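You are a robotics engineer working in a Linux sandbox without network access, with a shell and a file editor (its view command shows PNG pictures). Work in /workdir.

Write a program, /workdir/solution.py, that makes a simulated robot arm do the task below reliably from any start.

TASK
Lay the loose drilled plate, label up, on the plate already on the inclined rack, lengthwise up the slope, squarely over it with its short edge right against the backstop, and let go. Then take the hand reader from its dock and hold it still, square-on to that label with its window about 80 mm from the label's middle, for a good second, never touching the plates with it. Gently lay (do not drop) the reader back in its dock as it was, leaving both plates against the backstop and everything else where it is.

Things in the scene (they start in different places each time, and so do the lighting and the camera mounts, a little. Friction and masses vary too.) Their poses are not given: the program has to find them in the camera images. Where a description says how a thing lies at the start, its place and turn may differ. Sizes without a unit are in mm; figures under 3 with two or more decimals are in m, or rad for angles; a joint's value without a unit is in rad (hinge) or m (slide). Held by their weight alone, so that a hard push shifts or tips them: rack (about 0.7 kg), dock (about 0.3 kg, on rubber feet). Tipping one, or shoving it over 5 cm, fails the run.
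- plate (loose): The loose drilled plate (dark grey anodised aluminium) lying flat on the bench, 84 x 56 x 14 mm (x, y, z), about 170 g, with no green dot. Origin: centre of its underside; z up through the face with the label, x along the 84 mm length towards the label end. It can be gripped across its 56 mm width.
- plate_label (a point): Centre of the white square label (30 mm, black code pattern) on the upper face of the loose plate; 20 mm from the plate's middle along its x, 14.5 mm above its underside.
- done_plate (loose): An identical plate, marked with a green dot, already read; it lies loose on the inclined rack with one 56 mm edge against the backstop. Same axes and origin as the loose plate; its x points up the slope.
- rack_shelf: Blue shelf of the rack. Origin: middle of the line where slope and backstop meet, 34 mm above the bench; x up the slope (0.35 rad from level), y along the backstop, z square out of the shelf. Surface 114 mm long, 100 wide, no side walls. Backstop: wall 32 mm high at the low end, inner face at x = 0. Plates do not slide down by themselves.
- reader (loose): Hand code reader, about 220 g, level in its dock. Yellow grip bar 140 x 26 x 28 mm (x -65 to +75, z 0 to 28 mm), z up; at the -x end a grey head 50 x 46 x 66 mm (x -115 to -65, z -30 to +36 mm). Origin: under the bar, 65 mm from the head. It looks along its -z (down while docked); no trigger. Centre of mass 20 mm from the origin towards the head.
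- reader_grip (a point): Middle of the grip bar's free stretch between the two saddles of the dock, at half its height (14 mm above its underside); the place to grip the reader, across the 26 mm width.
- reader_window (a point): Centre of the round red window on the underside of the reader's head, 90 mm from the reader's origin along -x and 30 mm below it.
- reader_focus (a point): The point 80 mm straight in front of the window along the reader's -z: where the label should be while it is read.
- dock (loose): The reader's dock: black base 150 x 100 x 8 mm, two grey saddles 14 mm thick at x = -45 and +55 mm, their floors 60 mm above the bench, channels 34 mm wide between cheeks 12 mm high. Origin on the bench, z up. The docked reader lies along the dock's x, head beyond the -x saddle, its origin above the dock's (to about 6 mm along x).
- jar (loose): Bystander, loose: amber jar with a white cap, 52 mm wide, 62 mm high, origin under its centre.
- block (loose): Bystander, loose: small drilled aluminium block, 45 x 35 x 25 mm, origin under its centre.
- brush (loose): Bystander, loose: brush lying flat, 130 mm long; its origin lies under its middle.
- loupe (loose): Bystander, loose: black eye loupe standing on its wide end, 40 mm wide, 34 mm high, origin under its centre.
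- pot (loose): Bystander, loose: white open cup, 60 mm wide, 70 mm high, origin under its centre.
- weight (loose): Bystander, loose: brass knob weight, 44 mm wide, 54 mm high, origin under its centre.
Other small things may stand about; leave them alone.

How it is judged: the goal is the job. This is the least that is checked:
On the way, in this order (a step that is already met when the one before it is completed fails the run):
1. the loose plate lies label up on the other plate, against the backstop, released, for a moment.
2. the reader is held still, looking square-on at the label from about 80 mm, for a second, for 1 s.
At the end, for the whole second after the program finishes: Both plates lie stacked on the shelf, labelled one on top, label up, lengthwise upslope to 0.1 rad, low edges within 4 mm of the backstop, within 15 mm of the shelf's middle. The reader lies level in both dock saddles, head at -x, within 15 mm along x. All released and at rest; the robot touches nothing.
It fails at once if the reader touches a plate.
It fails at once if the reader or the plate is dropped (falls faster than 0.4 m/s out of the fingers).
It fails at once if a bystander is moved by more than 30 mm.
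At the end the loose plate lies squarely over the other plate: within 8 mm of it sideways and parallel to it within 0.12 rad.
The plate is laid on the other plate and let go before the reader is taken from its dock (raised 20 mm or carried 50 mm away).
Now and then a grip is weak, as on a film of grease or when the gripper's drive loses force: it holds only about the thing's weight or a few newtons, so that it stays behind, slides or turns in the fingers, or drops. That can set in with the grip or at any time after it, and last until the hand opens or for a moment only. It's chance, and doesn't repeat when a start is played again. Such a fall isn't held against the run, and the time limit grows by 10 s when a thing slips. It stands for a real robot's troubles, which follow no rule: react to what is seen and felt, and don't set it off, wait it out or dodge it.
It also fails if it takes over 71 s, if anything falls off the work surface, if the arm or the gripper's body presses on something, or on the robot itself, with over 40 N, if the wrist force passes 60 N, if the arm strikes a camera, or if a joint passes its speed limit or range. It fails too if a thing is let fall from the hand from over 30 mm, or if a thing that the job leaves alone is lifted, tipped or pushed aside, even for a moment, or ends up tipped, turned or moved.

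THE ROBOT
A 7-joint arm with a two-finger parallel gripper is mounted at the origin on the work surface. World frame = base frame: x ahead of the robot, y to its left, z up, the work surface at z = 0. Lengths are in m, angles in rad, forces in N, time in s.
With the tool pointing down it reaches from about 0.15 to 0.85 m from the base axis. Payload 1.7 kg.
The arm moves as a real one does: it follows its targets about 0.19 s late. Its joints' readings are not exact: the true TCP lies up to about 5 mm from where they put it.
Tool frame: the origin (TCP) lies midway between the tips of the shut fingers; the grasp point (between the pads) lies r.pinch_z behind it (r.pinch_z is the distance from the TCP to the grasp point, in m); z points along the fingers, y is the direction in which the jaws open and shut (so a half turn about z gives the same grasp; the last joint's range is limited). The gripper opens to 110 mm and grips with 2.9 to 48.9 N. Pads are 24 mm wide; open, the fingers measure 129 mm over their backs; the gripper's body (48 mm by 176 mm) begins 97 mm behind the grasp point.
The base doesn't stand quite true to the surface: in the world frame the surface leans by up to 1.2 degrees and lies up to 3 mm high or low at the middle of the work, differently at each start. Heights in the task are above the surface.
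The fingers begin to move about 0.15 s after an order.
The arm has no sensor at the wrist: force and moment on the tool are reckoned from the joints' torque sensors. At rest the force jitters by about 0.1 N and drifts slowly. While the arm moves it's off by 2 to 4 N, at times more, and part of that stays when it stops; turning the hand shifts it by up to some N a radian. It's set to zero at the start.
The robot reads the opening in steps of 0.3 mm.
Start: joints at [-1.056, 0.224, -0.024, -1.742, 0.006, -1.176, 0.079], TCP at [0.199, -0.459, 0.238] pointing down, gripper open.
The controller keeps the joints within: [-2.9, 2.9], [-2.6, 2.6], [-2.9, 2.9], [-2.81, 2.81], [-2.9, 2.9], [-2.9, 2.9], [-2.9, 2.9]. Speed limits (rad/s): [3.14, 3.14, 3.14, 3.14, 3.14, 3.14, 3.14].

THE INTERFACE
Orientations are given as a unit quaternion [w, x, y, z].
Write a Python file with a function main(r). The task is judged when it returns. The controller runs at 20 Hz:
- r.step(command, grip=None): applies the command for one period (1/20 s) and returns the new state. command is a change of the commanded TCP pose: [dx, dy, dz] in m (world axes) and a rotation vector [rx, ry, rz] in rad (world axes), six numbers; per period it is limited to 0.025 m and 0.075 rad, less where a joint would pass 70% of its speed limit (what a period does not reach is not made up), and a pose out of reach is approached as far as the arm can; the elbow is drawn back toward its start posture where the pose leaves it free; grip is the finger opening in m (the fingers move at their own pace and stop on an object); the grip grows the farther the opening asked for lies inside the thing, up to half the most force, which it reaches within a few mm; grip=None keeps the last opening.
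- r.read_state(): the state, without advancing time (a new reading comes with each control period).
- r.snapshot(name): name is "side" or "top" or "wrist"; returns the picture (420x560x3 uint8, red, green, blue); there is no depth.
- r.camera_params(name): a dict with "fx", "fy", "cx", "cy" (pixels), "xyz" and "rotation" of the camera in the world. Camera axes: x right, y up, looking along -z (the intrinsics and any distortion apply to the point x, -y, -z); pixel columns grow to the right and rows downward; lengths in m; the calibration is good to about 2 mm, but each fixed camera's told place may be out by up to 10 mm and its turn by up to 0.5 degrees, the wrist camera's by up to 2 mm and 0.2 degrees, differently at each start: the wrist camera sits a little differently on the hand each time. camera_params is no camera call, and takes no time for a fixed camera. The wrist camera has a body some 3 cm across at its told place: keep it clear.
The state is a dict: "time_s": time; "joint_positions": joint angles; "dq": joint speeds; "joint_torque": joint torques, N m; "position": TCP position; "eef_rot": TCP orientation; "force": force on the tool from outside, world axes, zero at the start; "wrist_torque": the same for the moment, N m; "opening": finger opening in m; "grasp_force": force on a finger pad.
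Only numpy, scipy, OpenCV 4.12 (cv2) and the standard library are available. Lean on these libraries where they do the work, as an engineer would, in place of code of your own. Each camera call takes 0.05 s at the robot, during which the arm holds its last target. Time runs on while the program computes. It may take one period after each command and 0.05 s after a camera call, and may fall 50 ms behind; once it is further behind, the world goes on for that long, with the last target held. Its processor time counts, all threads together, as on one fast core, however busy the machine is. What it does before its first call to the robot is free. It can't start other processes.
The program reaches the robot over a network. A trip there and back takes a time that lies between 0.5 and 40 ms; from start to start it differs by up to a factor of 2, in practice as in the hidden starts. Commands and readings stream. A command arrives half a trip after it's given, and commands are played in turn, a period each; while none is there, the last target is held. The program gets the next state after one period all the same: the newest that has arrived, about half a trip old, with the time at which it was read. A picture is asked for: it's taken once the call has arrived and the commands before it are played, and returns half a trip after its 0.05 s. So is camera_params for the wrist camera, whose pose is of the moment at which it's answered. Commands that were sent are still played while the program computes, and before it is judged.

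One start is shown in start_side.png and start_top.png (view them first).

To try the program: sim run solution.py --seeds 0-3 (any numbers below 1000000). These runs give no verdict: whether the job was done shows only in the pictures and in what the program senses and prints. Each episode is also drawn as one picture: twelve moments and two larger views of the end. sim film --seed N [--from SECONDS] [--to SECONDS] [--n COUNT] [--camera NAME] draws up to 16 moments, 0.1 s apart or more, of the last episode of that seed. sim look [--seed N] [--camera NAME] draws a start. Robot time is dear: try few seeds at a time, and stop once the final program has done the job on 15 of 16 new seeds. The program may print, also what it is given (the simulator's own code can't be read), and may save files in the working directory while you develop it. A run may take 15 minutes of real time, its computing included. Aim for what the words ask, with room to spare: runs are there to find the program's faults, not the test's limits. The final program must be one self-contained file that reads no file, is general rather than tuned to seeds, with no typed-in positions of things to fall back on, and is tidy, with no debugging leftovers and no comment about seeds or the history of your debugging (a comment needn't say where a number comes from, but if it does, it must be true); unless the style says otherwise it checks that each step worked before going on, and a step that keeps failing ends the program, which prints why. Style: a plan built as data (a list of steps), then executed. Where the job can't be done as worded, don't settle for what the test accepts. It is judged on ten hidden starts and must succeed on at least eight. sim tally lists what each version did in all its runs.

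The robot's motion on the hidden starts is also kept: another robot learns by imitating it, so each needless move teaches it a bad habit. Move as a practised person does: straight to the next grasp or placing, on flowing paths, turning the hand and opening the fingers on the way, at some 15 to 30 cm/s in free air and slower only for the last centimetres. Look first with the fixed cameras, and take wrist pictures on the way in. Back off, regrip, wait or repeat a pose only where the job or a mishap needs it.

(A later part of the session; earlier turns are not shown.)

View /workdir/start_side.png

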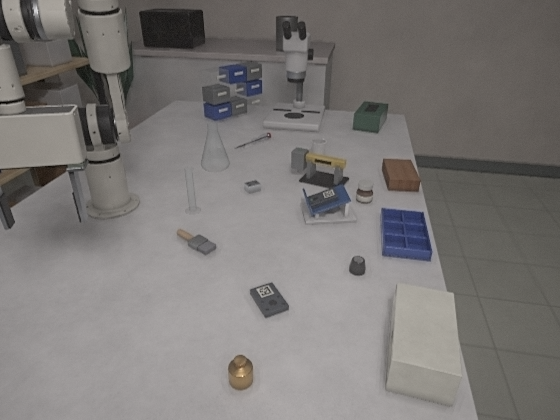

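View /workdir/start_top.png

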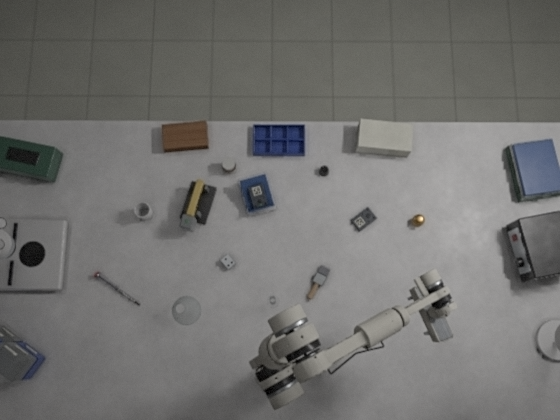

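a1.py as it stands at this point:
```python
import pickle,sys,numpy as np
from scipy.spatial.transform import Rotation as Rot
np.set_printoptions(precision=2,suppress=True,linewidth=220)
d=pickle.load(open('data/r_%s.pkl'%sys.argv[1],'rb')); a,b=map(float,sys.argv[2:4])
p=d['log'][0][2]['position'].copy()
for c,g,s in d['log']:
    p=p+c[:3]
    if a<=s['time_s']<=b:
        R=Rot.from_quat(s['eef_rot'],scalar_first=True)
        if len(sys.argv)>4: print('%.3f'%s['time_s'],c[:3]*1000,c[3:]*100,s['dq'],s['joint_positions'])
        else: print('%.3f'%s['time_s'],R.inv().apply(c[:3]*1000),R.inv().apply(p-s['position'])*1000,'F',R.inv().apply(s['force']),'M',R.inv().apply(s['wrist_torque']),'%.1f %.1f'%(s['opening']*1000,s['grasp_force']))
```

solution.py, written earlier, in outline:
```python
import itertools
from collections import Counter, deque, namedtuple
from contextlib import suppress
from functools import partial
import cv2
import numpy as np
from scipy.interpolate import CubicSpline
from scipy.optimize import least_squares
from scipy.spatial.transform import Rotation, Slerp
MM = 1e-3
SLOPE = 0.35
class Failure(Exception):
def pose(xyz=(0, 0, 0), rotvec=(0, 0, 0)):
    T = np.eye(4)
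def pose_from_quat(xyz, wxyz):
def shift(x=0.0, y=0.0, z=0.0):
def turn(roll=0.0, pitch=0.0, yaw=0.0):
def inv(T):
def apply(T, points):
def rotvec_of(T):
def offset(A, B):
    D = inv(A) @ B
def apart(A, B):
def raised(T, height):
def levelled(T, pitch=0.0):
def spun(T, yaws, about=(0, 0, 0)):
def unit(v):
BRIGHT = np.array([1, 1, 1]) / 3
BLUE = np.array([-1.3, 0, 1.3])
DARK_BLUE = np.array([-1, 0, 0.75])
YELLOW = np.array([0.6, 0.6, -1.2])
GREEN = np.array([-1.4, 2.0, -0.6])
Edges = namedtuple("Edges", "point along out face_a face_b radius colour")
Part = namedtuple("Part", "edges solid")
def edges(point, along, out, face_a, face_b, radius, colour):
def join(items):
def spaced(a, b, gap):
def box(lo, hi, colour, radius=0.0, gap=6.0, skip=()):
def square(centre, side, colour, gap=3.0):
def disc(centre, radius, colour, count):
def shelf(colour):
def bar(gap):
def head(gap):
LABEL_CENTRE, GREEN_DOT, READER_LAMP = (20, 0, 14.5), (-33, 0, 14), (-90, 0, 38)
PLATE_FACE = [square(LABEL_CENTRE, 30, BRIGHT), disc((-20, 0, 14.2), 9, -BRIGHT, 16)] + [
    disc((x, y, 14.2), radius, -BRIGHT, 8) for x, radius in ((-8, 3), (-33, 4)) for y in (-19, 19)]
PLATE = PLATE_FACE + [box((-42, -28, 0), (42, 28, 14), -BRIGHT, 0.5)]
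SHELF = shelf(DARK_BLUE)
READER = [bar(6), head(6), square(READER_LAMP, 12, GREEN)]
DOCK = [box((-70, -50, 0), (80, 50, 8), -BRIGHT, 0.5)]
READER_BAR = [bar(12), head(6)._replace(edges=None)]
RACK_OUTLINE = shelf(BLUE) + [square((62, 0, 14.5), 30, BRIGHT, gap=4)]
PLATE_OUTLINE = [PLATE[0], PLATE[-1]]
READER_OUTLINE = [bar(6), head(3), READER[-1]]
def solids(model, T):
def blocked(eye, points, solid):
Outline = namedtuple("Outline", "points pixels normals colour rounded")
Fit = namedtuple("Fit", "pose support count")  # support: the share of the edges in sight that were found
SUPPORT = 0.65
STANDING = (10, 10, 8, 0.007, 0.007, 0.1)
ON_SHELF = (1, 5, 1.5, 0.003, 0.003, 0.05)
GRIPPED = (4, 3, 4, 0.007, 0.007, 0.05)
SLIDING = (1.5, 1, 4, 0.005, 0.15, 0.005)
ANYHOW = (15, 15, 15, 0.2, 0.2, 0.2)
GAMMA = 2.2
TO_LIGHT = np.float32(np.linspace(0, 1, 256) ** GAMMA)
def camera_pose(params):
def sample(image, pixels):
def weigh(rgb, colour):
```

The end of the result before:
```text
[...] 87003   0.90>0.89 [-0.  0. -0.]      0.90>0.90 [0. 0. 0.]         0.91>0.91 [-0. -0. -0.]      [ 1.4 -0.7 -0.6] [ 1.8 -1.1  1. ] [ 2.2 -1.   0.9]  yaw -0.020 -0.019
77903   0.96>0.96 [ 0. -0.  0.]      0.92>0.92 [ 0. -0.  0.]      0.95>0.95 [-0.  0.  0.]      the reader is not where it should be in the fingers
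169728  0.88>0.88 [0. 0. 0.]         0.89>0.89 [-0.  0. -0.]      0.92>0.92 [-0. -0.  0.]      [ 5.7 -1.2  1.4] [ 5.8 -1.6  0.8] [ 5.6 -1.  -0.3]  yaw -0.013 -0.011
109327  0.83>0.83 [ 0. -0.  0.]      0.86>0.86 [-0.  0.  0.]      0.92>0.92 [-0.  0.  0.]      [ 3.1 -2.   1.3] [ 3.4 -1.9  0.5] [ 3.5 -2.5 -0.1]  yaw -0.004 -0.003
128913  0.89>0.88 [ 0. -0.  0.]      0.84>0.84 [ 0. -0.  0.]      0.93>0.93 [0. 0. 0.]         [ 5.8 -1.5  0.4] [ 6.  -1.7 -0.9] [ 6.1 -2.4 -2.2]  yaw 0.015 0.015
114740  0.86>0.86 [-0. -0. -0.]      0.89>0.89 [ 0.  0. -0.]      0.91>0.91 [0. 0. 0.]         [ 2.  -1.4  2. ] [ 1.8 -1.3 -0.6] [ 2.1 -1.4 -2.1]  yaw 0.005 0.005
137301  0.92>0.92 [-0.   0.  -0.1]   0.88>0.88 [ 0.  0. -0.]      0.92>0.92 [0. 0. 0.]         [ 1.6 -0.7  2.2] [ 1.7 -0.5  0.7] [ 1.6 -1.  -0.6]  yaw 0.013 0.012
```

```bash
cd /workdir && python3 a1.py 125894_440 7.3 13.6 | awk 'NR%2==0' | cut -c1-130; sim film --seed 113 --from 7.2 --to 14 --n 12 --camera side; python3 - <<'E'
import pickle
d=pickle.load(open('/workdir/data/r_77903.pkl','rb'))
print([(i,round(p[2]['time_s'],1),round(p[2]['opening']*1000),p[2]['position'].round(3)) for i,p in enumerate(d['pics'])][8:16])
E
```

```text
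7.350 [ 0.14  0.08 11.  ] [-0.53 20.42 35.52] F [-3.56 -0.86  0.31] M [-0.33 -0.38  0.98] 55.9 24.4
7.450 [-0.01  0.    7.98] [-2.51  8.07 39.7 ] F [-3.59  1.19 -2.25] M [-1.22 -0.44  0.94] 55.9 24.4
7.625 [-0.47 -0.56  4.97] [-3.6   1.25 22.56] F [-3.81 -0.68 -2.19] M [-0.91 -0.3   1.18] 58.4 0.0
7.725 [-0.3  -0.36  3.71] [-3.57 -0.84 20.03] F [-3.73 -0.16 -3.35] M [-1.05 -0.32  1.14] 59.0 0.0
7.825 [-0.01 -0.    1.65] [-2.81 -0.89 16.02] F [-2.58 -1.28 -3.99] M [-1.26 -0.32  0.84] 57.8 0.0
7.925 [-0.01 -0.    0.75] [-3.65 -0.84 10.83] F [  0.57  -1.05 -41.51] M [-0.75  0.25  1.11] 49.6 26.7
8.025 [0. 0. 0.] [-5.27 -0.06 -1.85] F [  0.9   -2.1  -33.76] M [-0.48  0.63  1.63] 49.0 23.7
8.125 [0. 0. 0.] [-5.18  1.   -0.96] F [ -0.47  -3.47 -11.75] M [-0.28  0.34  1.29] 45.2 5.4
8.225 [0. 0. 0.] [-1.95  0.82 -0.33] F [-1.   -2.47 -4.34] M [-0.1  -0.18  0.43] 57.8 1.8
8.325 [0. 0. 0.] [-0.41  0.26 -0.13] F [-1.56 -2.15 -2.33] M [-0.15 -0.24  0.55] 73.5 0.8
8.425 [0. 0. 0.] [ 0.58 -0.31  0.02] F [-1.09 -2.13 -1.47] M [-0.38 -0.28  0.41] 81.0 0.1
8.525 [0. 0. 0.] [ 0.34 -0.5   0.35] F [-1.72 -1.9  -1.44] M [-0.41 -0.28  0.56] 82.0 0.0
8.625 [0. 0. 0.] [-0.17 -0.47  0.7 ] F [-2.12 -1.49 -1.39] M [-0.39 -0.28  0.65] 82.0 0.0
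9.025 [ 0.35  0.   -2.41] [ 0.26 -0.32 -2.94] F [-2.18 -1.19 -1.37] M [-0.42 -0.28  0.7 ] 82.0 0.0
9.125 [ 0.88  0.01 -6.05] [  2.28  -0.35 -12.94] F [-1.66 -0.83 -1.16] M [-0.48 -0.29  0.49] 82.0 0.0
9.225 [ 1.36  0.02 -9.53] [  4.72  -0.41 -25.99] F [-2.22 -0.52  1.94] M [ 0.44 -0.24  0.65] 82.0 0.0
9.325 [  1.16   1.08 -10.04] [  5.65   0.92 -36.24] F [-3.2  -0.25  1.55] M [ 0.33 -0.26  0.98] 82.0 0.0
9.425 [ 0.32  2.89 -7.81] [  4.25   4.97 -35.65] F [-3.47 -1.26  0.82] M [ 0.21 -0.26  1.01] 82.0 0.0
9.600 [-0.53  3.23 -3.82] [ -2.17   7.02 -16.48] F [-3.48 -0.61 -0.2 ] M [ 0.13 -0.16  1.27] 82.0 0.0
9.700 [-1.24  2.52  0.08] [ -3.42  10.36 -10.03] F [-3.75 -1.37 -0.07] M [ 0.06 -0.23  0.94] 82.0 0.0
9.800 [-1.41  1.53  3.53] [-5.95  8.72  2.72] F [-3.19 -0.74 -0.56] M [ 0.02 -0.13  0.95] 82.0 0.0
9.900 [-1.25  0.75  7.57] [-7.59  5.63 17.91] F [-1.6  -2.63 -0.82] M [-0.05 -0.06  0.64] 82.0 0.0
10.000 [-0.66 -0.01 11.13] [-5.93  2.55 33.1 ] F [-2.19 -0.3  -3.8 ] M [-0.97 -0.09  0.75] 82.0 0.0
10.175 [-0.31 -0.17 11.46] [-2.29  0.16 31.35] F [-2.02 -0.34 -1.85] M [-0.77 -0.03  0.72] 82.0 0.0
10.275 [-0.03 -0.02  4.21] [-0.73 -0.08 28.82] F [-3.54 -0.83 -2.59] M [-0.71 -0.06  1.08] 82.0 0.0
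10.375 [-0.01 -0.    5.2 ] [-0.46 -0.   23.81] F [-1.9  -0.08 -0.86] M [-0.38 -0.02  0.54] 82.0 0.0
10.558 [0.   0.   1.71] [-0.2  -0.11 13.17] F [-2.6  -1.05 -2.49] M [-0.84 -0.07  0.79] 82.0 0.0
10.658 [0. 0. 0.] [-0.55 -0.55  7.36] F [-2.58 -0.32 -2.24] M [-0.78 -0.04  0.83] 82.0 0.0
10.758 [0. 0. 0.] [-0.01 -0.77  3.24] F [-2.76  0.01 -2.14] M [-0.75 -0.06  0.83] 82.0 0.0
10.858 [0. 0. 0.] [-0.1  -0.62  1.7 ] F [-2.87 -0.58 -2.79] M [-0.82 -0.06  0.92] 75.4 0.0
10.958 [0. 0. 0.] [-0.27 -0.49  1.25] F [-2.92 -0.44 -2.8 ] M [-0.83 -0.05  0.95] 60.6 0.0
11.058 [0. 0. 0.] [-0.28 -0.43  1.13] F [-3.09 -0.38 -4.47] M [-0.81 -0.09  0.87] 55.9 24.4
11.233 [ 0.01  0.   -2.61] [-0.26 -0.43 -2.43] F [-2.46 -0.51 -5.92] M [-0.81  0.    0.87] 55.9 24.4
11.333 [ 0.01  0.   -6.1 ] [ -0.01  -0.38 -12.85] F [-2.23 -0.69 -2.38] M [-0.69  0.06  0.97] 55.9 24.4
11.433 [ 0.69 -0.8  -3.87] [  2.86  -0.82 -19.7 ] F [-2.67  0.02  2.86] M [ 0.11 -0.04  0.69] 55.9 24.4
11.608 [ 3.22 -2.39 -1.09] [ 3.94 -4.35 -7.33] F [-3.71 -1.15  2.37] M [0.39 0.02 1.23] 55.9 24.4
11.708 [ 3.74 -2.94  0.41] [ 9.14 -9.04 -1.44] F [-3.92  0.67  1.66] M [ 0.09 -0.07  1.2 ] 55.9 24.4
11.808 [ 3.03 -2.45  0.69] [ 10.67 -11.04   1.4 ] F [-2.6   1.36  1.74] M [ 0.03 -0.1   0.81] 55.9 24.4
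11.908 [ 1.92 -1.58  0.9 ] [ 9.64 -9.91  3.11] F [-4.15  0.29  0.88] M [-0.2  -0.22  1.14] 55.9 24.4
12.092 [ 0.95 -0.68  1.04] [ 4.51 -3.66  3.19] F [-4.97  0.9  -0.03] M [-0.53 -0.36  1.31] 55.9 24.4
12.192 [ 0.55 -0.02  4.74] [ 3.47 -1.53  9.88] F [-5.96  0.66 -0.24] M [-0.44 -0.39  1.62] 55.9 24.4
12.292 [ 0.21 -0.01  3.86] [ 1.15 -0.47 15.28] F [-5.57  0.22 -0.85] M [-0.6  -0.4   1.57] 55.9 24.4
12.392 [ 0.01 -0.    1.6 ] [-0.35 -0.2  14.06] F [-3.73  0.35 -1.51] M [-0.89 -0.4   1.  ] 55.9 24.4
12.492 [ 0.01 -0.    0.75] [ 0.5  -0.32  8.12] F [-2.95 -0.38 -1.35] M [-1.04 -0.43  0.72] 55.9 24.4
12.592 [ 0.01 -0.    0.75] [ 1.3 -0.6  4.7] F [-3.03 -0.92 -1.  ] M [-0.85 -0.44  0.71] 55.9 24.4
12.692 [ 0.01 -0.    0.75] [ 0.74 -0.75  3.82] F [-2.7  -0.86 -1.51] M [-0.97 -0.43  0.66] 55.9 24.4
12.792 [ 0.   -0.    0.75] [ 0.05 -0.63  3.78] F [-3.02 -1.23 -2.07] M [-1.11 -0.43  0.75] 55.9 24.4
12.892 [ 0.   -0.    0.75] [-0.18 -0.49  3.78] F [-2.6  -1.86 -1.73] M [-1.01 -0.43  0.68] 55.9 24.4
12.992 [ 0.   -0.    0.29] [-0.31 -0.45  3.39] F [-3.42 -1.71 -8.97] M [-0.64 -0.78  0.81] 55.9 24.5
13.092 [-0.51 -0.    0.  ] [-2.07 -0.45 -0.54] F [ -3.64  -1.59 -10.23] M [-0.42 -0.6   1.17] 55.9 24.5
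13.192 [-0.75 -0.    0.  ] [-3.65 -0.43 -0.46] F [-3.46 -1.31 -6.08] M [-0.45 -0.5   1.09] 55.9 24.5
13.292 [-0.75 -0.    0.  ] [-4.63 -0.36 -0.18] F [-3.43 -1.16 -1.28] M [-0.37 -0.35  1.08] 55.9 24.4
13.392 [-0.75 -0.    0.  ] [-3.43 -0.24 -0.21] F [-2.95 -1.5  -0.74] M [-0.54 -0.42  0.74] 55.9 24.4
13.492 [-0.07 -0.    0.  ] [-2.11 -0.26 -0.14] F [-1.41  0.07  0.59] M [-0.56 -0.09  0.55] 55.9 24.4
13.592 [0. 0. 0.] [-1.95 -0.25  0.27] F [-0.98 -0.03  0.36] M [-0.53 -0.05  0.62] 55.9 24.4
picture: /workdir/pics/part_1_113.png
[(8, 9.5, 56, array([ 0.592, -0.267,  0.108])), (9, 11.3, 78, array([ 0.601, -0.271,  0.062])), (10, 12.6, 80, array([ 0.58 , -0.115,  0.157])), (11, 13.0, 58, array([ 0.58 , -0.058,  0.122])), (12, 14.0, 26, array([ 0.579, -0.054,  0.059])), (13, 14.3, 26, array([ 0.578, -0.054,  0.072])), (14, 14.7, 26, array([ 0.581, -0.056,  0.134])), (15, 15.4, 26, array([ 0.619, -0.193,  0.197]))]
```

```bash
cd /workdir && cat > a12.py <<'E'
import pickle,sys,numpy as np,cv2
import solution as A
np.set_printoptions(precision=3,suppress=True,linewidth=200)
d=pickle.load(open('data/r_77903.pkl','rb'))
D=[x for x in pickle.load(open('data/dockset.pkl','rb')) if x[0]=='77903']
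print([(x[1],x[4][:3,3]) for x in D])
i=12; st=d['pics'][i][2]; hand=A.pose_from_quat(st['position'],st['eef_rot'])@A.FLIP
p=A.Picture(d['pics'][i][1],*d['cams'][i],hand); R=D[1][4]
start=p.search(A.READER_BAR,[R@A.shift(z=z) for z in (0,-2.5,2.5,-5,5)],6)[1]
f=p.fit(A.READER_BAR,start,A.GRIPPED,prior=R); print(f.support,f.count,A.offset(R,f.pose),A.offset(hand,f.pose))
v=cv2.resize(d['pics'][i][1],None,fx=2,fy=2)
for x in p.outline(A.READER_BAR,f.pose).pixels: cv2.circle(v,tuple(np.int32((x+.5)*2)),2,(255,0,0),-1)
cv2.imwrite('z.png',v[...,::-1])
E
python3 a12.py
```

View /workdir/z.png

```text
[(10, array([ 0.597, -0.05 ,  0.058])), (11, array([ 0.598, -0.05 ,  0.059])), (19, array([ 0.598, -0.049,  0.057])), (27, array([ 0.597, -0.049,  0.056]))]
0.6470588235294118 34 (array([ 0.536,  0.367, -2.3  ]), array([ 0.   , -0.002,  0.001])) (array([19.894, -0.259, -2.627]), array([ 0.   , -0.011,  0.005]))
```

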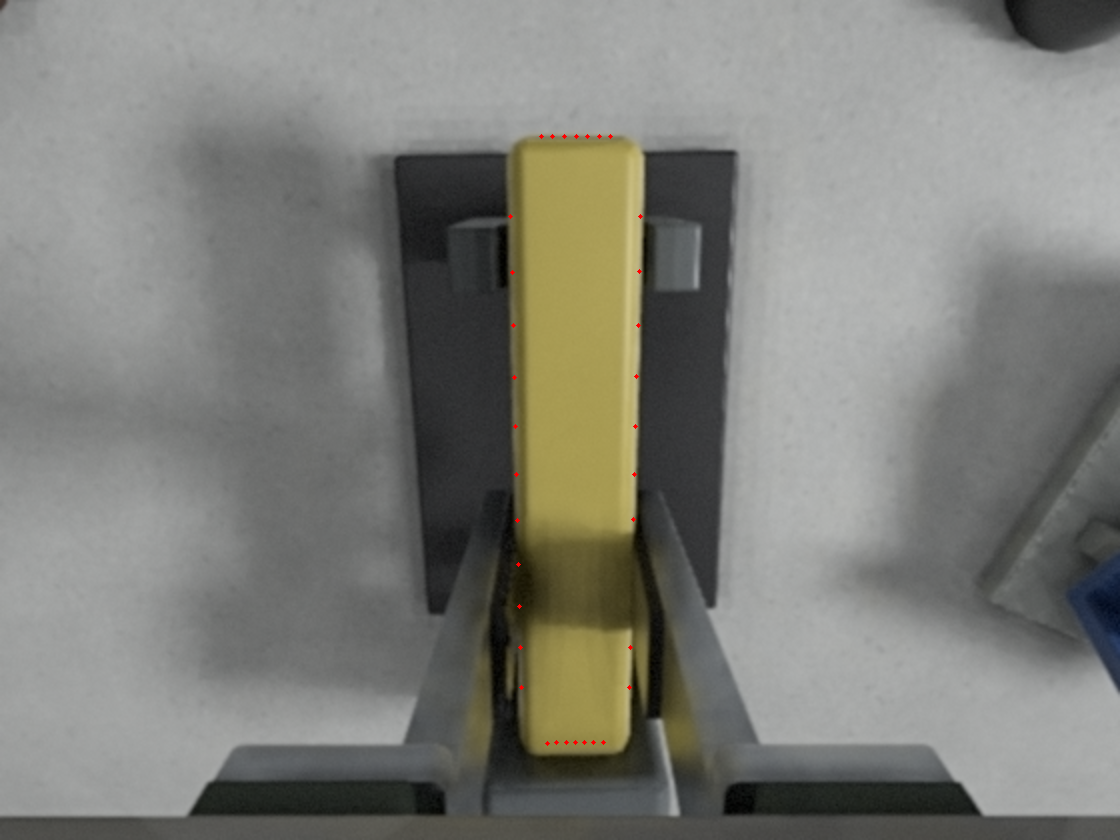

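```bash
cd /workdir && cat >> a12.py <<'E'
for z in np.arange(-7.5,12,2.5):
    sc,start=p.search(A.READER_BAR,[R@A.shift(z=z)],6)
    f=p.fit(A.READER_BAR,start,A.GRIPPED,prior=R); print(z,round(sc,3),round(f.support,2),f.count,A.offset(R,f.pose)[0])
E
python3 a12.py
```

```text
[(10, array([ 0.597, -0.05 ,  0.058])), (11, array([ 0.598, -0.05 ,  0.059])), (19, array([ 0.598, -0.049,  0.057])), (27, array([ 0.597, -0.049,  0.056]))]
0.6470588235294118 34 (array([ 0.536,  0.367, -2.3  ]), array([ 0.   , -0.002,  0.001])) (array([19.894, -0.259, -2.627]), array([ 0.   , -0.011,  0.005]))
-7.5 0.67 0.65 34 [ 0.536  0.363 -2.308]
-5.0 0.681 0.65 34 [ 0.535  0.36  -2.305]
-2.5 0.791 0.65 34 [ 0.534  0.367 -2.273]
0.0 0.816 0.65 34 [ 0.536  0.367 -2.3  ]
2.5 0.803 0.65 34 [ 0.533  0.367 -2.277]
5.0 0.788 0.65 34 [ 0.532  0.355 -2.283]
7.5 0.765 0.65 34 [ 0.535  0.367 -2.291]
10.0 0.732 0.65 34 [ 0.537  0.366 -2.306]
```

```bash
cd /workdir && cat >> a12.py <<'E'
print(d['cams'][i][0].keys(), p.focal, st['opening'], st['force'])
for z in (0,4,8):
  for prior in (R,None):
    start=p.search(A.READER_BAR,[R@A.shift(z=z)],6)[1]
    for db in (A.GRIPPED,A.ANYHOW):
        f=p.fit(A.READER_BAR,start,db,prior=prior); print(z,round(f.support,2),*A.offset(R,f.pose))
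o=p.outline(A.READER_BAR,R@A.shift(z=4)); dist,c=p.nearest_edges(o,7)
print(np.c_[o.pixels,o.normals,dist,c])
print(d['pics'][i][1][362:384,285])
E
python3 a12.py | tail -75
```

```text
[(10, array([ 0.597, -0.05 ,  0.058])), (11, array([ 0.598, -0.05 ,  0.059])), (19, array([ 0.598, -0.049,  0.057])), (27, array([ 0.597, -0.049,  0.056]))]
0.6470588235294118 34 (array([ 0.536,  0.367, -2.3  ]), array([ 0.   , -0.002,  0.001])) (array([19.894, -0.259, -2.627]), array([ 0.   , -0.011,  0.005]))
-7.5 0.67 0.65 34 [ 0.536  0.363 -2.308]
-5.0 0.681 0.65 34 [ 0.535  0.36  -2.305]
-2.5 0.791 0.65 34 [ 0.534  0.367 -2.273]
0.0 0.816 0.65 34 [ 0.536  0.367 -2.3  ]
2.5 0.803 0.65 34 [ 0.533  0.367 -2.277]
5.0 0.788 0.65 34 [ 0.532  0.355 -2.283]
7.5 0.765 0.65 34 [ 0.535  0.367 -2.291]
10.0 0.732 0.65 34 [ 0.537  0.366 -2.306]
dict_keys(['fx', 'fy', 'cx', 'cy', 'xyz', 'rotation']) [375.858 375.858] 0.026062 [-2.402  0.086  5.64 ]
0 0.65 [ 0.536  0.367 -2.3  ] [ 0.    -0.002  0.001]
0 0.79 [ 1.988  1.521 -2.937] [ 0.045 -0.071  0.006]
0 0.65 [ 0.536  0.367 -2.3  ] [ 0.    -0.002  0.001]
0 0.79 [ 1.988  1.521 -2.937] [ 0.045 -0.071  0.006]
4 0.65 [ 0.535  0.368 -2.287] [ 0.    -0.002  0.001]
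4 0.79 [ 1.989  1.521 -2.926] [ 0.045 -0.071  0.006]
4 0.81 [ 0.525  0.406 -1.167] [ 0.    -0.001  0.001]
4 0.79 [ 1.958  1.479 -2.374] [ 0.042 -0.069  0.006]
8 0.65 [ 0.537  0.367 -2.291] [ 0.    -0.002  0.001]
8 0.79 [ 1.973  1.503 -2.734] [ 0.044 -0.07   0.006]
8 0.81 [ 0.513  0.43  -0.051] [ 0.    -0.001  0.001]
8 0.74 [ 2.108  0.635 -5.017] [ 0.014 -0.066  0.004]
[[315.831 352.823   1.      0.028  -3.011  10.336]
 [316.406 332.429   1.      0.028  -3.394   8.533]
 [318.262 266.587   1.      0.028  -1.477   9.011]
 [318.929 242.934   1.      0.028  -2.796  13.521]
 [319.622 218.345   1.      0.028  -2.673  12.769]
 [320.344 192.762   1.      0.028  -2.719  11.943]
 [321.095 166.124   1.      0.028  -2.782  12.142]
 [321.877 138.365   1.      0.028  -3.09   10.151]
 [322.693 109.411   1.      0.028  -2.825  11.126]
 [260.181 352.715  -1.      0.021  -1.196   9.509]
 [259.753 332.339  -1.      0.021  -2.042   7.883]
 [259.31  311.215  -1.      0.021  -1.934   3.021]
 [258.85  289.302  -1.      0.021   3.499   3.698]
 [258.373 266.555  -1.      0.021  -0.708   7.223]
 [257.877 242.926  -1.      0.021  -0.665   9.282]
 [257.362 218.361  -1.      0.021  -0.137  10.112]
 [256.826 192.806  -1.      0.021  -0.352   9.293]
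 [256.268 166.197  -1.      0.021  -0.033   9.66 ]
 [255.686 138.469  -1.      0.021  -0.27    8.17 ]
 [255.079 109.549  -1.      0.021   0.347  10.114]
 [307.11   67.939  -0.002  -1.     -0.3    16.355]
 [301.082  67.953  -0.002  -1.     -0.205  16.294]
 [295.054  67.966  -0.002  -1.     -0.145  16.138]
 [289.026  67.98   -0.002  -1.     -0.126  16.331]
 [282.998  67.993  -0.002  -1.     -0.018  16.506]
 [276.97   68.007  -0.002  -1.      0.007  16.457]
 [270.943  68.021  -0.002  -1.      0.098  16.704]]
[[155 143  76]
 [155 142  75]
 [152 140  73]
 [153 141  75]
 [151 139  73]
 [150 139  73]
 [150 138  73]
 [145 134  69]
 [142 131  67]
 [143 132  69]
 [140 129  68]
 [139 128  70]
 [136 126  74]
 [129 121  76]
 [106  99  62]
 [ 71  66  36]
 [ 30  27   3]
 [ 36  33  13]
 [ 37  35  17]
 [ 39  37  20]
 [ 42  40  23]
 [ 41  39  23]]
```

```bash
cd /workdir && cat > a13.py <<'E'
import pickle,sys,numpy as np,cv2,glob,os
import solution as A
np.set_printoptions(precision=1,suppress=True,linewidth=200)
res=[]
for key,i,im,cam,R,dq in pickle.load(open('data/dockset.pkl','rb')):
    p=A.Picture(im,*cam); R=p.fit(A.READER,R,A.STANDING).pose
    o=p.outline([A.READER[0]],R); m=o.points[:,0]<-.060
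    m&=np.abs(o.points[:,1])<.009
    if m.sum()<5: continue
    dist,c=p.nearest_edges(o,7); per=p.across(o,R@A.shift(x=-1))
    eye=A.apply(A.inv(R),p.eye)*1000
    res.append([eye[0],eye[2],np.median(dist[m]/per[m]),np.median(c[m]),o.points[m][0,0]*1000,o.points[m][0,2]*1000])
res=np.array(res); print(res[np.argsort(res[:,1])][::2]); print(np.median(res,0))
# in the fingers now
d=pickle.load(open('data/r_101993_436.pkl','rb')); e=pickle.load(open('data/r_125299_382.pkl','rb'))
t=[[p[1] for p in x['pics'] if abs(p[2]['opening']-.026)<.002][0][250:,190:380] for x in (d,e)]
cv2.imwrite('z.png',cv2.resize(np.hstack(t),None,fx=4,fy=4)[...,::-1])
E
python3 a13.py
```

View /workdir/z.png

```text
[[ 69.1 173.   -0.4   9.1 -64.   26.6]
 [ 62.9 181.1   2.5  11.9 -64.1  26.5]
 [ 63.7 181.5  -0.1   8.6 -64.1  26.5]
 [ 61.4 199.4  -0.2  12.2 -64.3  26.3]
 [ 67.8 241.2  -0.   11.6 -64.4  26. ]
 [ 60.5 243.   -0.1  10.1 -64.5  25.9]
 [ 63.7 243.6  -0.2  12.  -64.5  26. ]
 [ 60.5 244.    0.2   9.  -64.5  25.9]
 [ 72.1 244.1  -0.    9.8 -64.4  26.1]
 [ 67.5 244.3  -0.1  11.1 -64.5  26. ]
 [ 64.5 244.5  -0.    9.6 -64.5  26. ]
 [ 58.5 245.1   0.3  12.3 -64.5  25.9]
 [ 65.1 245.5  -0.   10.5 -64.5  26. ]
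 [ 67.1 245.9  -1.1   6.6 -64.5  26. ]
 [ 69.5 246.6   0.    8.7 -64.5  26. ]
 [ 58.  246.9  -0.1  11.9 -64.5  25.9]
 [ 64.7 247.1  -0.1  11.  -64.5  26. ]
 [ 69.5 247.8  -0.   12.2 -64.5  26. ]
 [ 74.8 248.3   0.3  11.9 -64.4  26.1]
 [ 70.5 248.5  -0.3   9.6 -64.5  26. ]
 [ 68.8 248.8   0.3   8.4 -64.5  26. ]
 [ 58.1 249.    0.1  10.3 -64.5  25.9]
 [ 62.5 249.9  -0.    9.  -64.5  25.9]
 [ 68.7 251.6   0.6  12.7 -64.5  26. ]
 [ 58.4 251.8  -0.9   8.7 -64.5  25.9]
 [ 72.2 251.9   0.1   9.7 -64.5  26. ]
 [ 65.5 254.1   0.   11.8 -64.5  25.9]
 [ 61.6 254.9   0.1  12.9 -64.5  25.9]
 [ 64.  257.4   0.3  13.8 -64.5  25.9]
 [ 74.3 280.8   0.    8.8 -64.5  25.9]
 [ 84.1 287.5   0.4   6.5 -64.5  25.9]]
[ 64.1 247.    0.   10.3 -64.5  26. ]
```

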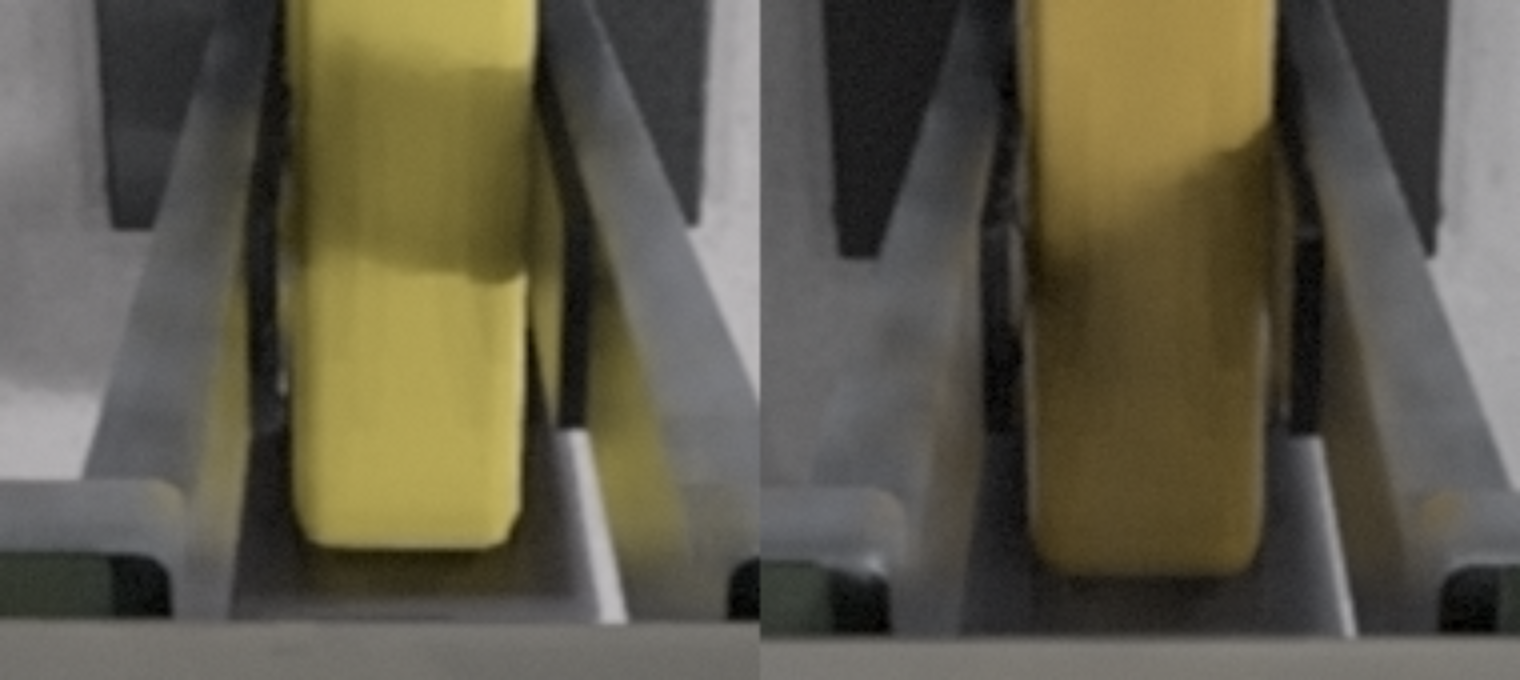

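```bash
cd /workdir && awk 'length>120{print FILENAME": "FNR": "length}' solution.py; python3 -m pyflakes solution.py 2>&1 | head; grep -niE "seed|debug|todo|open\(" solution.py; md5sum solution.py; sim run solution.py --seeds 200-203 | tee final.log
```

```text
38262b29d6ebbea99f350c7a75074759  solution.py
seed 200: ran (23.87 s, 0.23 s of it while the program computed)
  peaks (forces smoothed over 0.04 s; joint_speed as a share of its limit): {'wrist_N': 11.71, 'joint_speed': 0.23}
  printed:
    The plate is stacked, to within -0.5 mm along, 0.5 mm sideways, -0.2 mm up, 0.01 rad.
    The reader was held on the label, to within -0.2 mm along, -1.3 mm sideways, 0.1 mm up, 0.00 rad.
    The reader is docked, off the dock's middle by 0.2 mm along, -0.8 mm sideways, 0.0 mm up, 0.00 rad.
    The job is done.
seed 201: ran (23.69 s, 0.26 s of it while the program computed)
  peaks (forces smoothed over 0.04 s; joint_speed as a share of its limit): {'wrist_N': 18.25, 'joint_speed': 0.39}
  printed:
    The plate is stacked, to within -0.3 mm along, -0.4 mm sideways, 0.2 mm up, 0.01 rad.
    The reader was held on the label, to within -0.1 mm along, -1.3 mm sideways, 0.6 mm up, 0.00 rad.
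    The reader is docked, off the dock's middle by -0.9 mm along, -1.0 mm sideways, -0.0 mm up, 0.00 rad.
    The job is done.
seed 202: ran (23.19 s, 0.28 s of it while the program computed)
  peaks (forces smoothed over 0.04 s; joint_speed as a share of its limit): {'wrist_N': 15.28, 'joint_speed': 0.25}
  printed:
    The plate is stacked, to within 0.2 mm along, -0.4 mm sideways, 0.6 mm up, 0.01 rad.
    The reader was held on the label, to within -0.5 mm along, -1.1 mm sideways, 0.6 mm up, 0.00 rad.
    The reader is docked, off the dock's middle by 0.9 mm along, -1.3 mm sideways, -0.0 mm up, 0.00 rad.
    The job is done.
seed 203: ran (30.6 s, 0.42 s of it while the program computed)
  peaks (forces smoothed over 0.04 s; joint_speed as a share of its limit): {'wrist_N': 13.48, 'joint_speed': 0.33}
  printed:
    The plate is stacked, to within -0.4 mm along, -0.4 mm sideways, -0.1 mm up, 0.01 rad.
    At 16.9 s I could not read the label: the reader slides in the fingers.
    The reader was held on the label, to within -0.4 mm along, -1.1 mm sideways, 0.7 mm up, 0.00 rad.
    The reader is docked, off the dock's middle by 2.9 mm along, -0.7 mm sideways, 0.0 mm up, 0.00 rad.
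    The job is done.
seed 200 drawn, picture: /workdir/pics/film_118_200.png
seed 201 drawn, picture: /workdir/pics/film_118_201.png
seed 202 drawn, picture: /workdir/pics/film_118_202.png
seed 203 drawn, picture: /workdir/pics/film_118_203.png
4 run
```

View /workdir/pics/film_118_203.png

```bash
cd /workdir && sim run solution.py --seeds 204-207 | tee -a final.log
```

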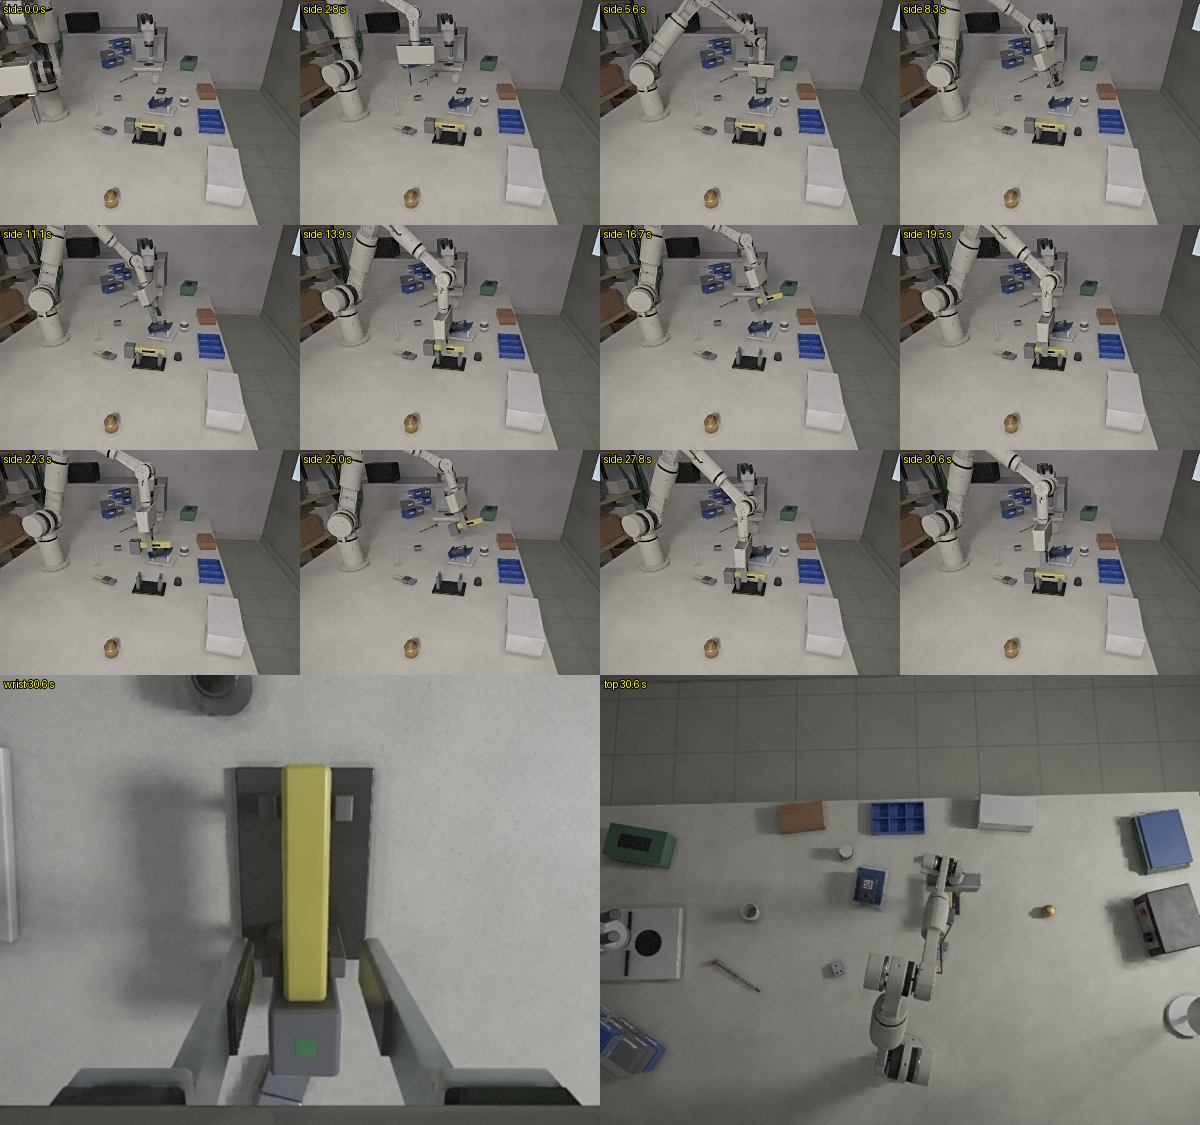

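```text
seed 204: ran (20.63 s, 0.28 s of it while the program computed)
  peaks (forces smoothed over 0.04 s; joint_speed as a share of its limit): {'wrist_N': 11.12, 'joint_speed': 0.29}
  printed:
    The plate is stacked, to within 0.1 mm along, -0.4 mm sideways, 0.4 mm up, 0.01 rad.
    The reader was held on the label, to within 0.2 mm along, -0.7 mm sideways, 0.1 mm up, 0.00 rad.
    The reader is docked, off the dock's middle by 2.1 mm along, -1.5 mm sideways, 0.0 mm up, 0.00 rad.
    The job is done.
seed 205: ran (24.57 s, 0.4 s of it while the program computed)
  peaks (forces smoothed over 0.04 s; joint_speed as a share of its limit): {'wrist_N': 13.5, 'joint_speed': 0.35}
  printed:
    The plate is stacked, to within 0.1 mm along, -0.2 mm sideways, 0.3 mm up, 0.01 rad.
    At 13.3 s I could not read the label: the grip has gone weak.
    The reader was held on the label, to within -0.1 mm along, -0.1 mm sideways, 0.5 mm up, 0.00 rad.
    The reader is docked, off the dock's middle by -0.8 mm along, -0.5 mm sideways, 0.0 mm up, 0.00 rad.
    The job is done.
seed 206: stopped at 21.32 s: the force at the wrist passed 60 N (21.32 s, 0.68 s of it while the program computed)
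  peaks (forces smoothed over 0.04 s; joint_speed as a share of its limit): {'wrist_N': 63.75, 'joint_speed': 0.67}
  printed:
    At 4.6 s I could not lay the plate on the rack: the grip has gone weak.
    At 6.5 s I could not lay the plate on the rack: the grip has gone weak.
    At 18.8 s I could not check the stack: the plate is not seen on the rack.
seed 207: ran (24.03 s, 0.26 s of it while the program computed)
  peaks (forces smoothed over 0.04 s; joint_speed as a share of its limit): {'wrist_N': 10.08, 'joint_speed': 0.32}
  printed:
    The plate is stacked, to within 0.6 mm along, -0.1 mm sideways, 1.2 mm up, 0.01 rad.
    The reader was held on the label, to within -0.1 mm along, 0.9 mm sideways, 0.6 mm up, 0.00 rad.
    The reader is docked, off the dock's middle by 5.1 mm along, -0.4 mm sideways, 0.0 mm up, 0.00 rad.
    The job is done.
seed 204 drawn, picture: /workdir/pics/film_122_204.png
seed 205 drawn, picture: /workdir/pics/film_122_205.png
seed 206 drawn, picture: /workdir/pics/film_122_206.png
seed 207 drawn, picture: /workdir/pics/film_122_207.png
4 run
```

View /workdir/pics/film_122_206.png

```bash
cd /workdir && sim film --seed 206 --from 13 --to 21.3 --n 16 --camera wrist; sim film --seed 206 --from 9 --to 21.3 --n 16 --camera side
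```

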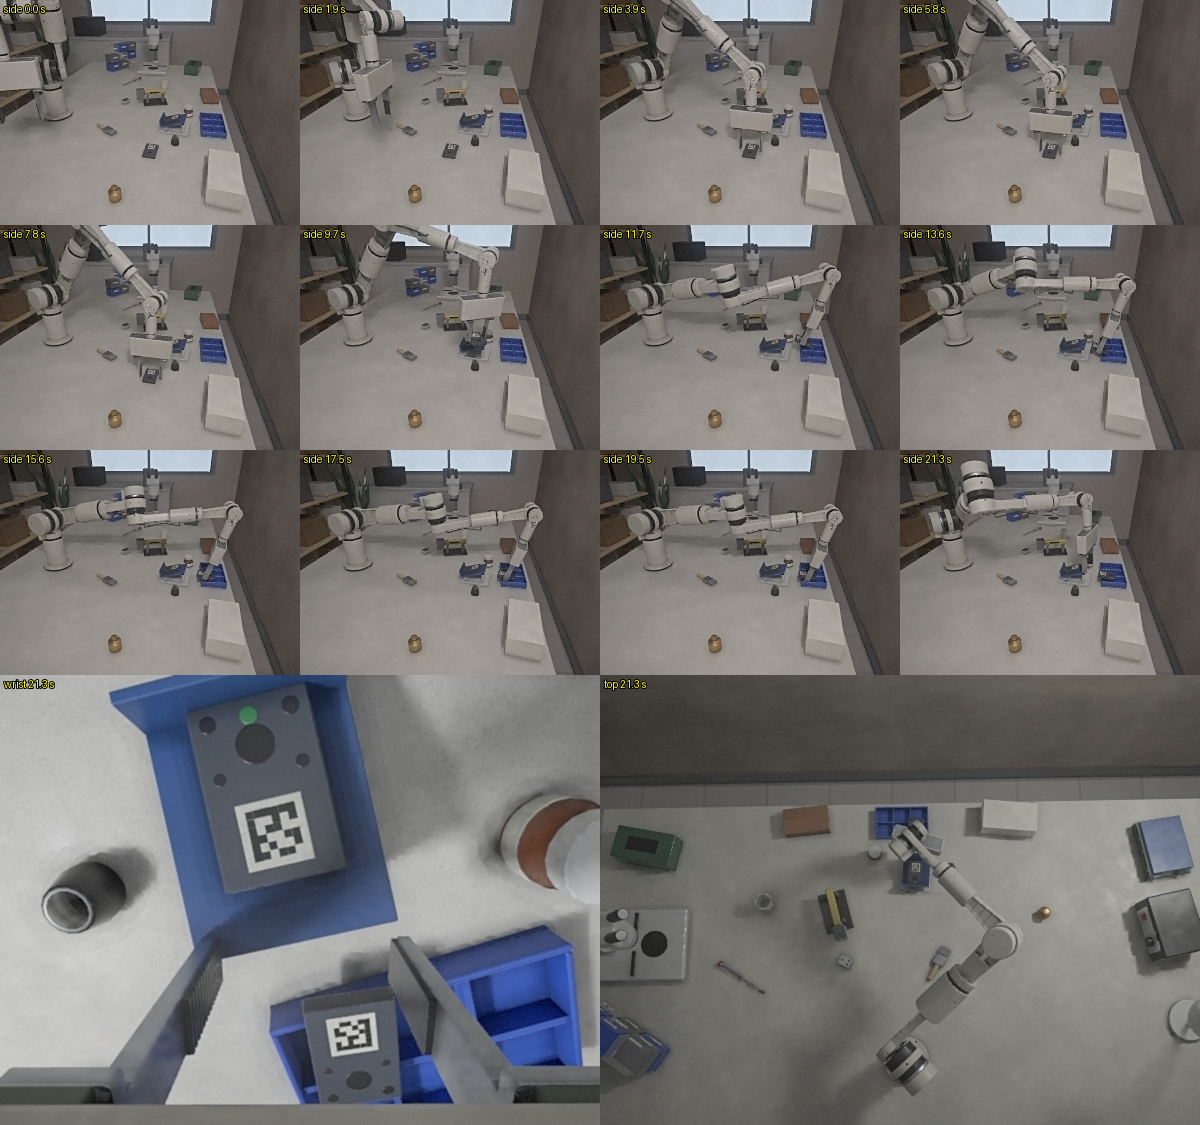

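```text
picture: /workdir/pics/part_2_206.png
picture: /workdir/pics/part_3_206.png
```

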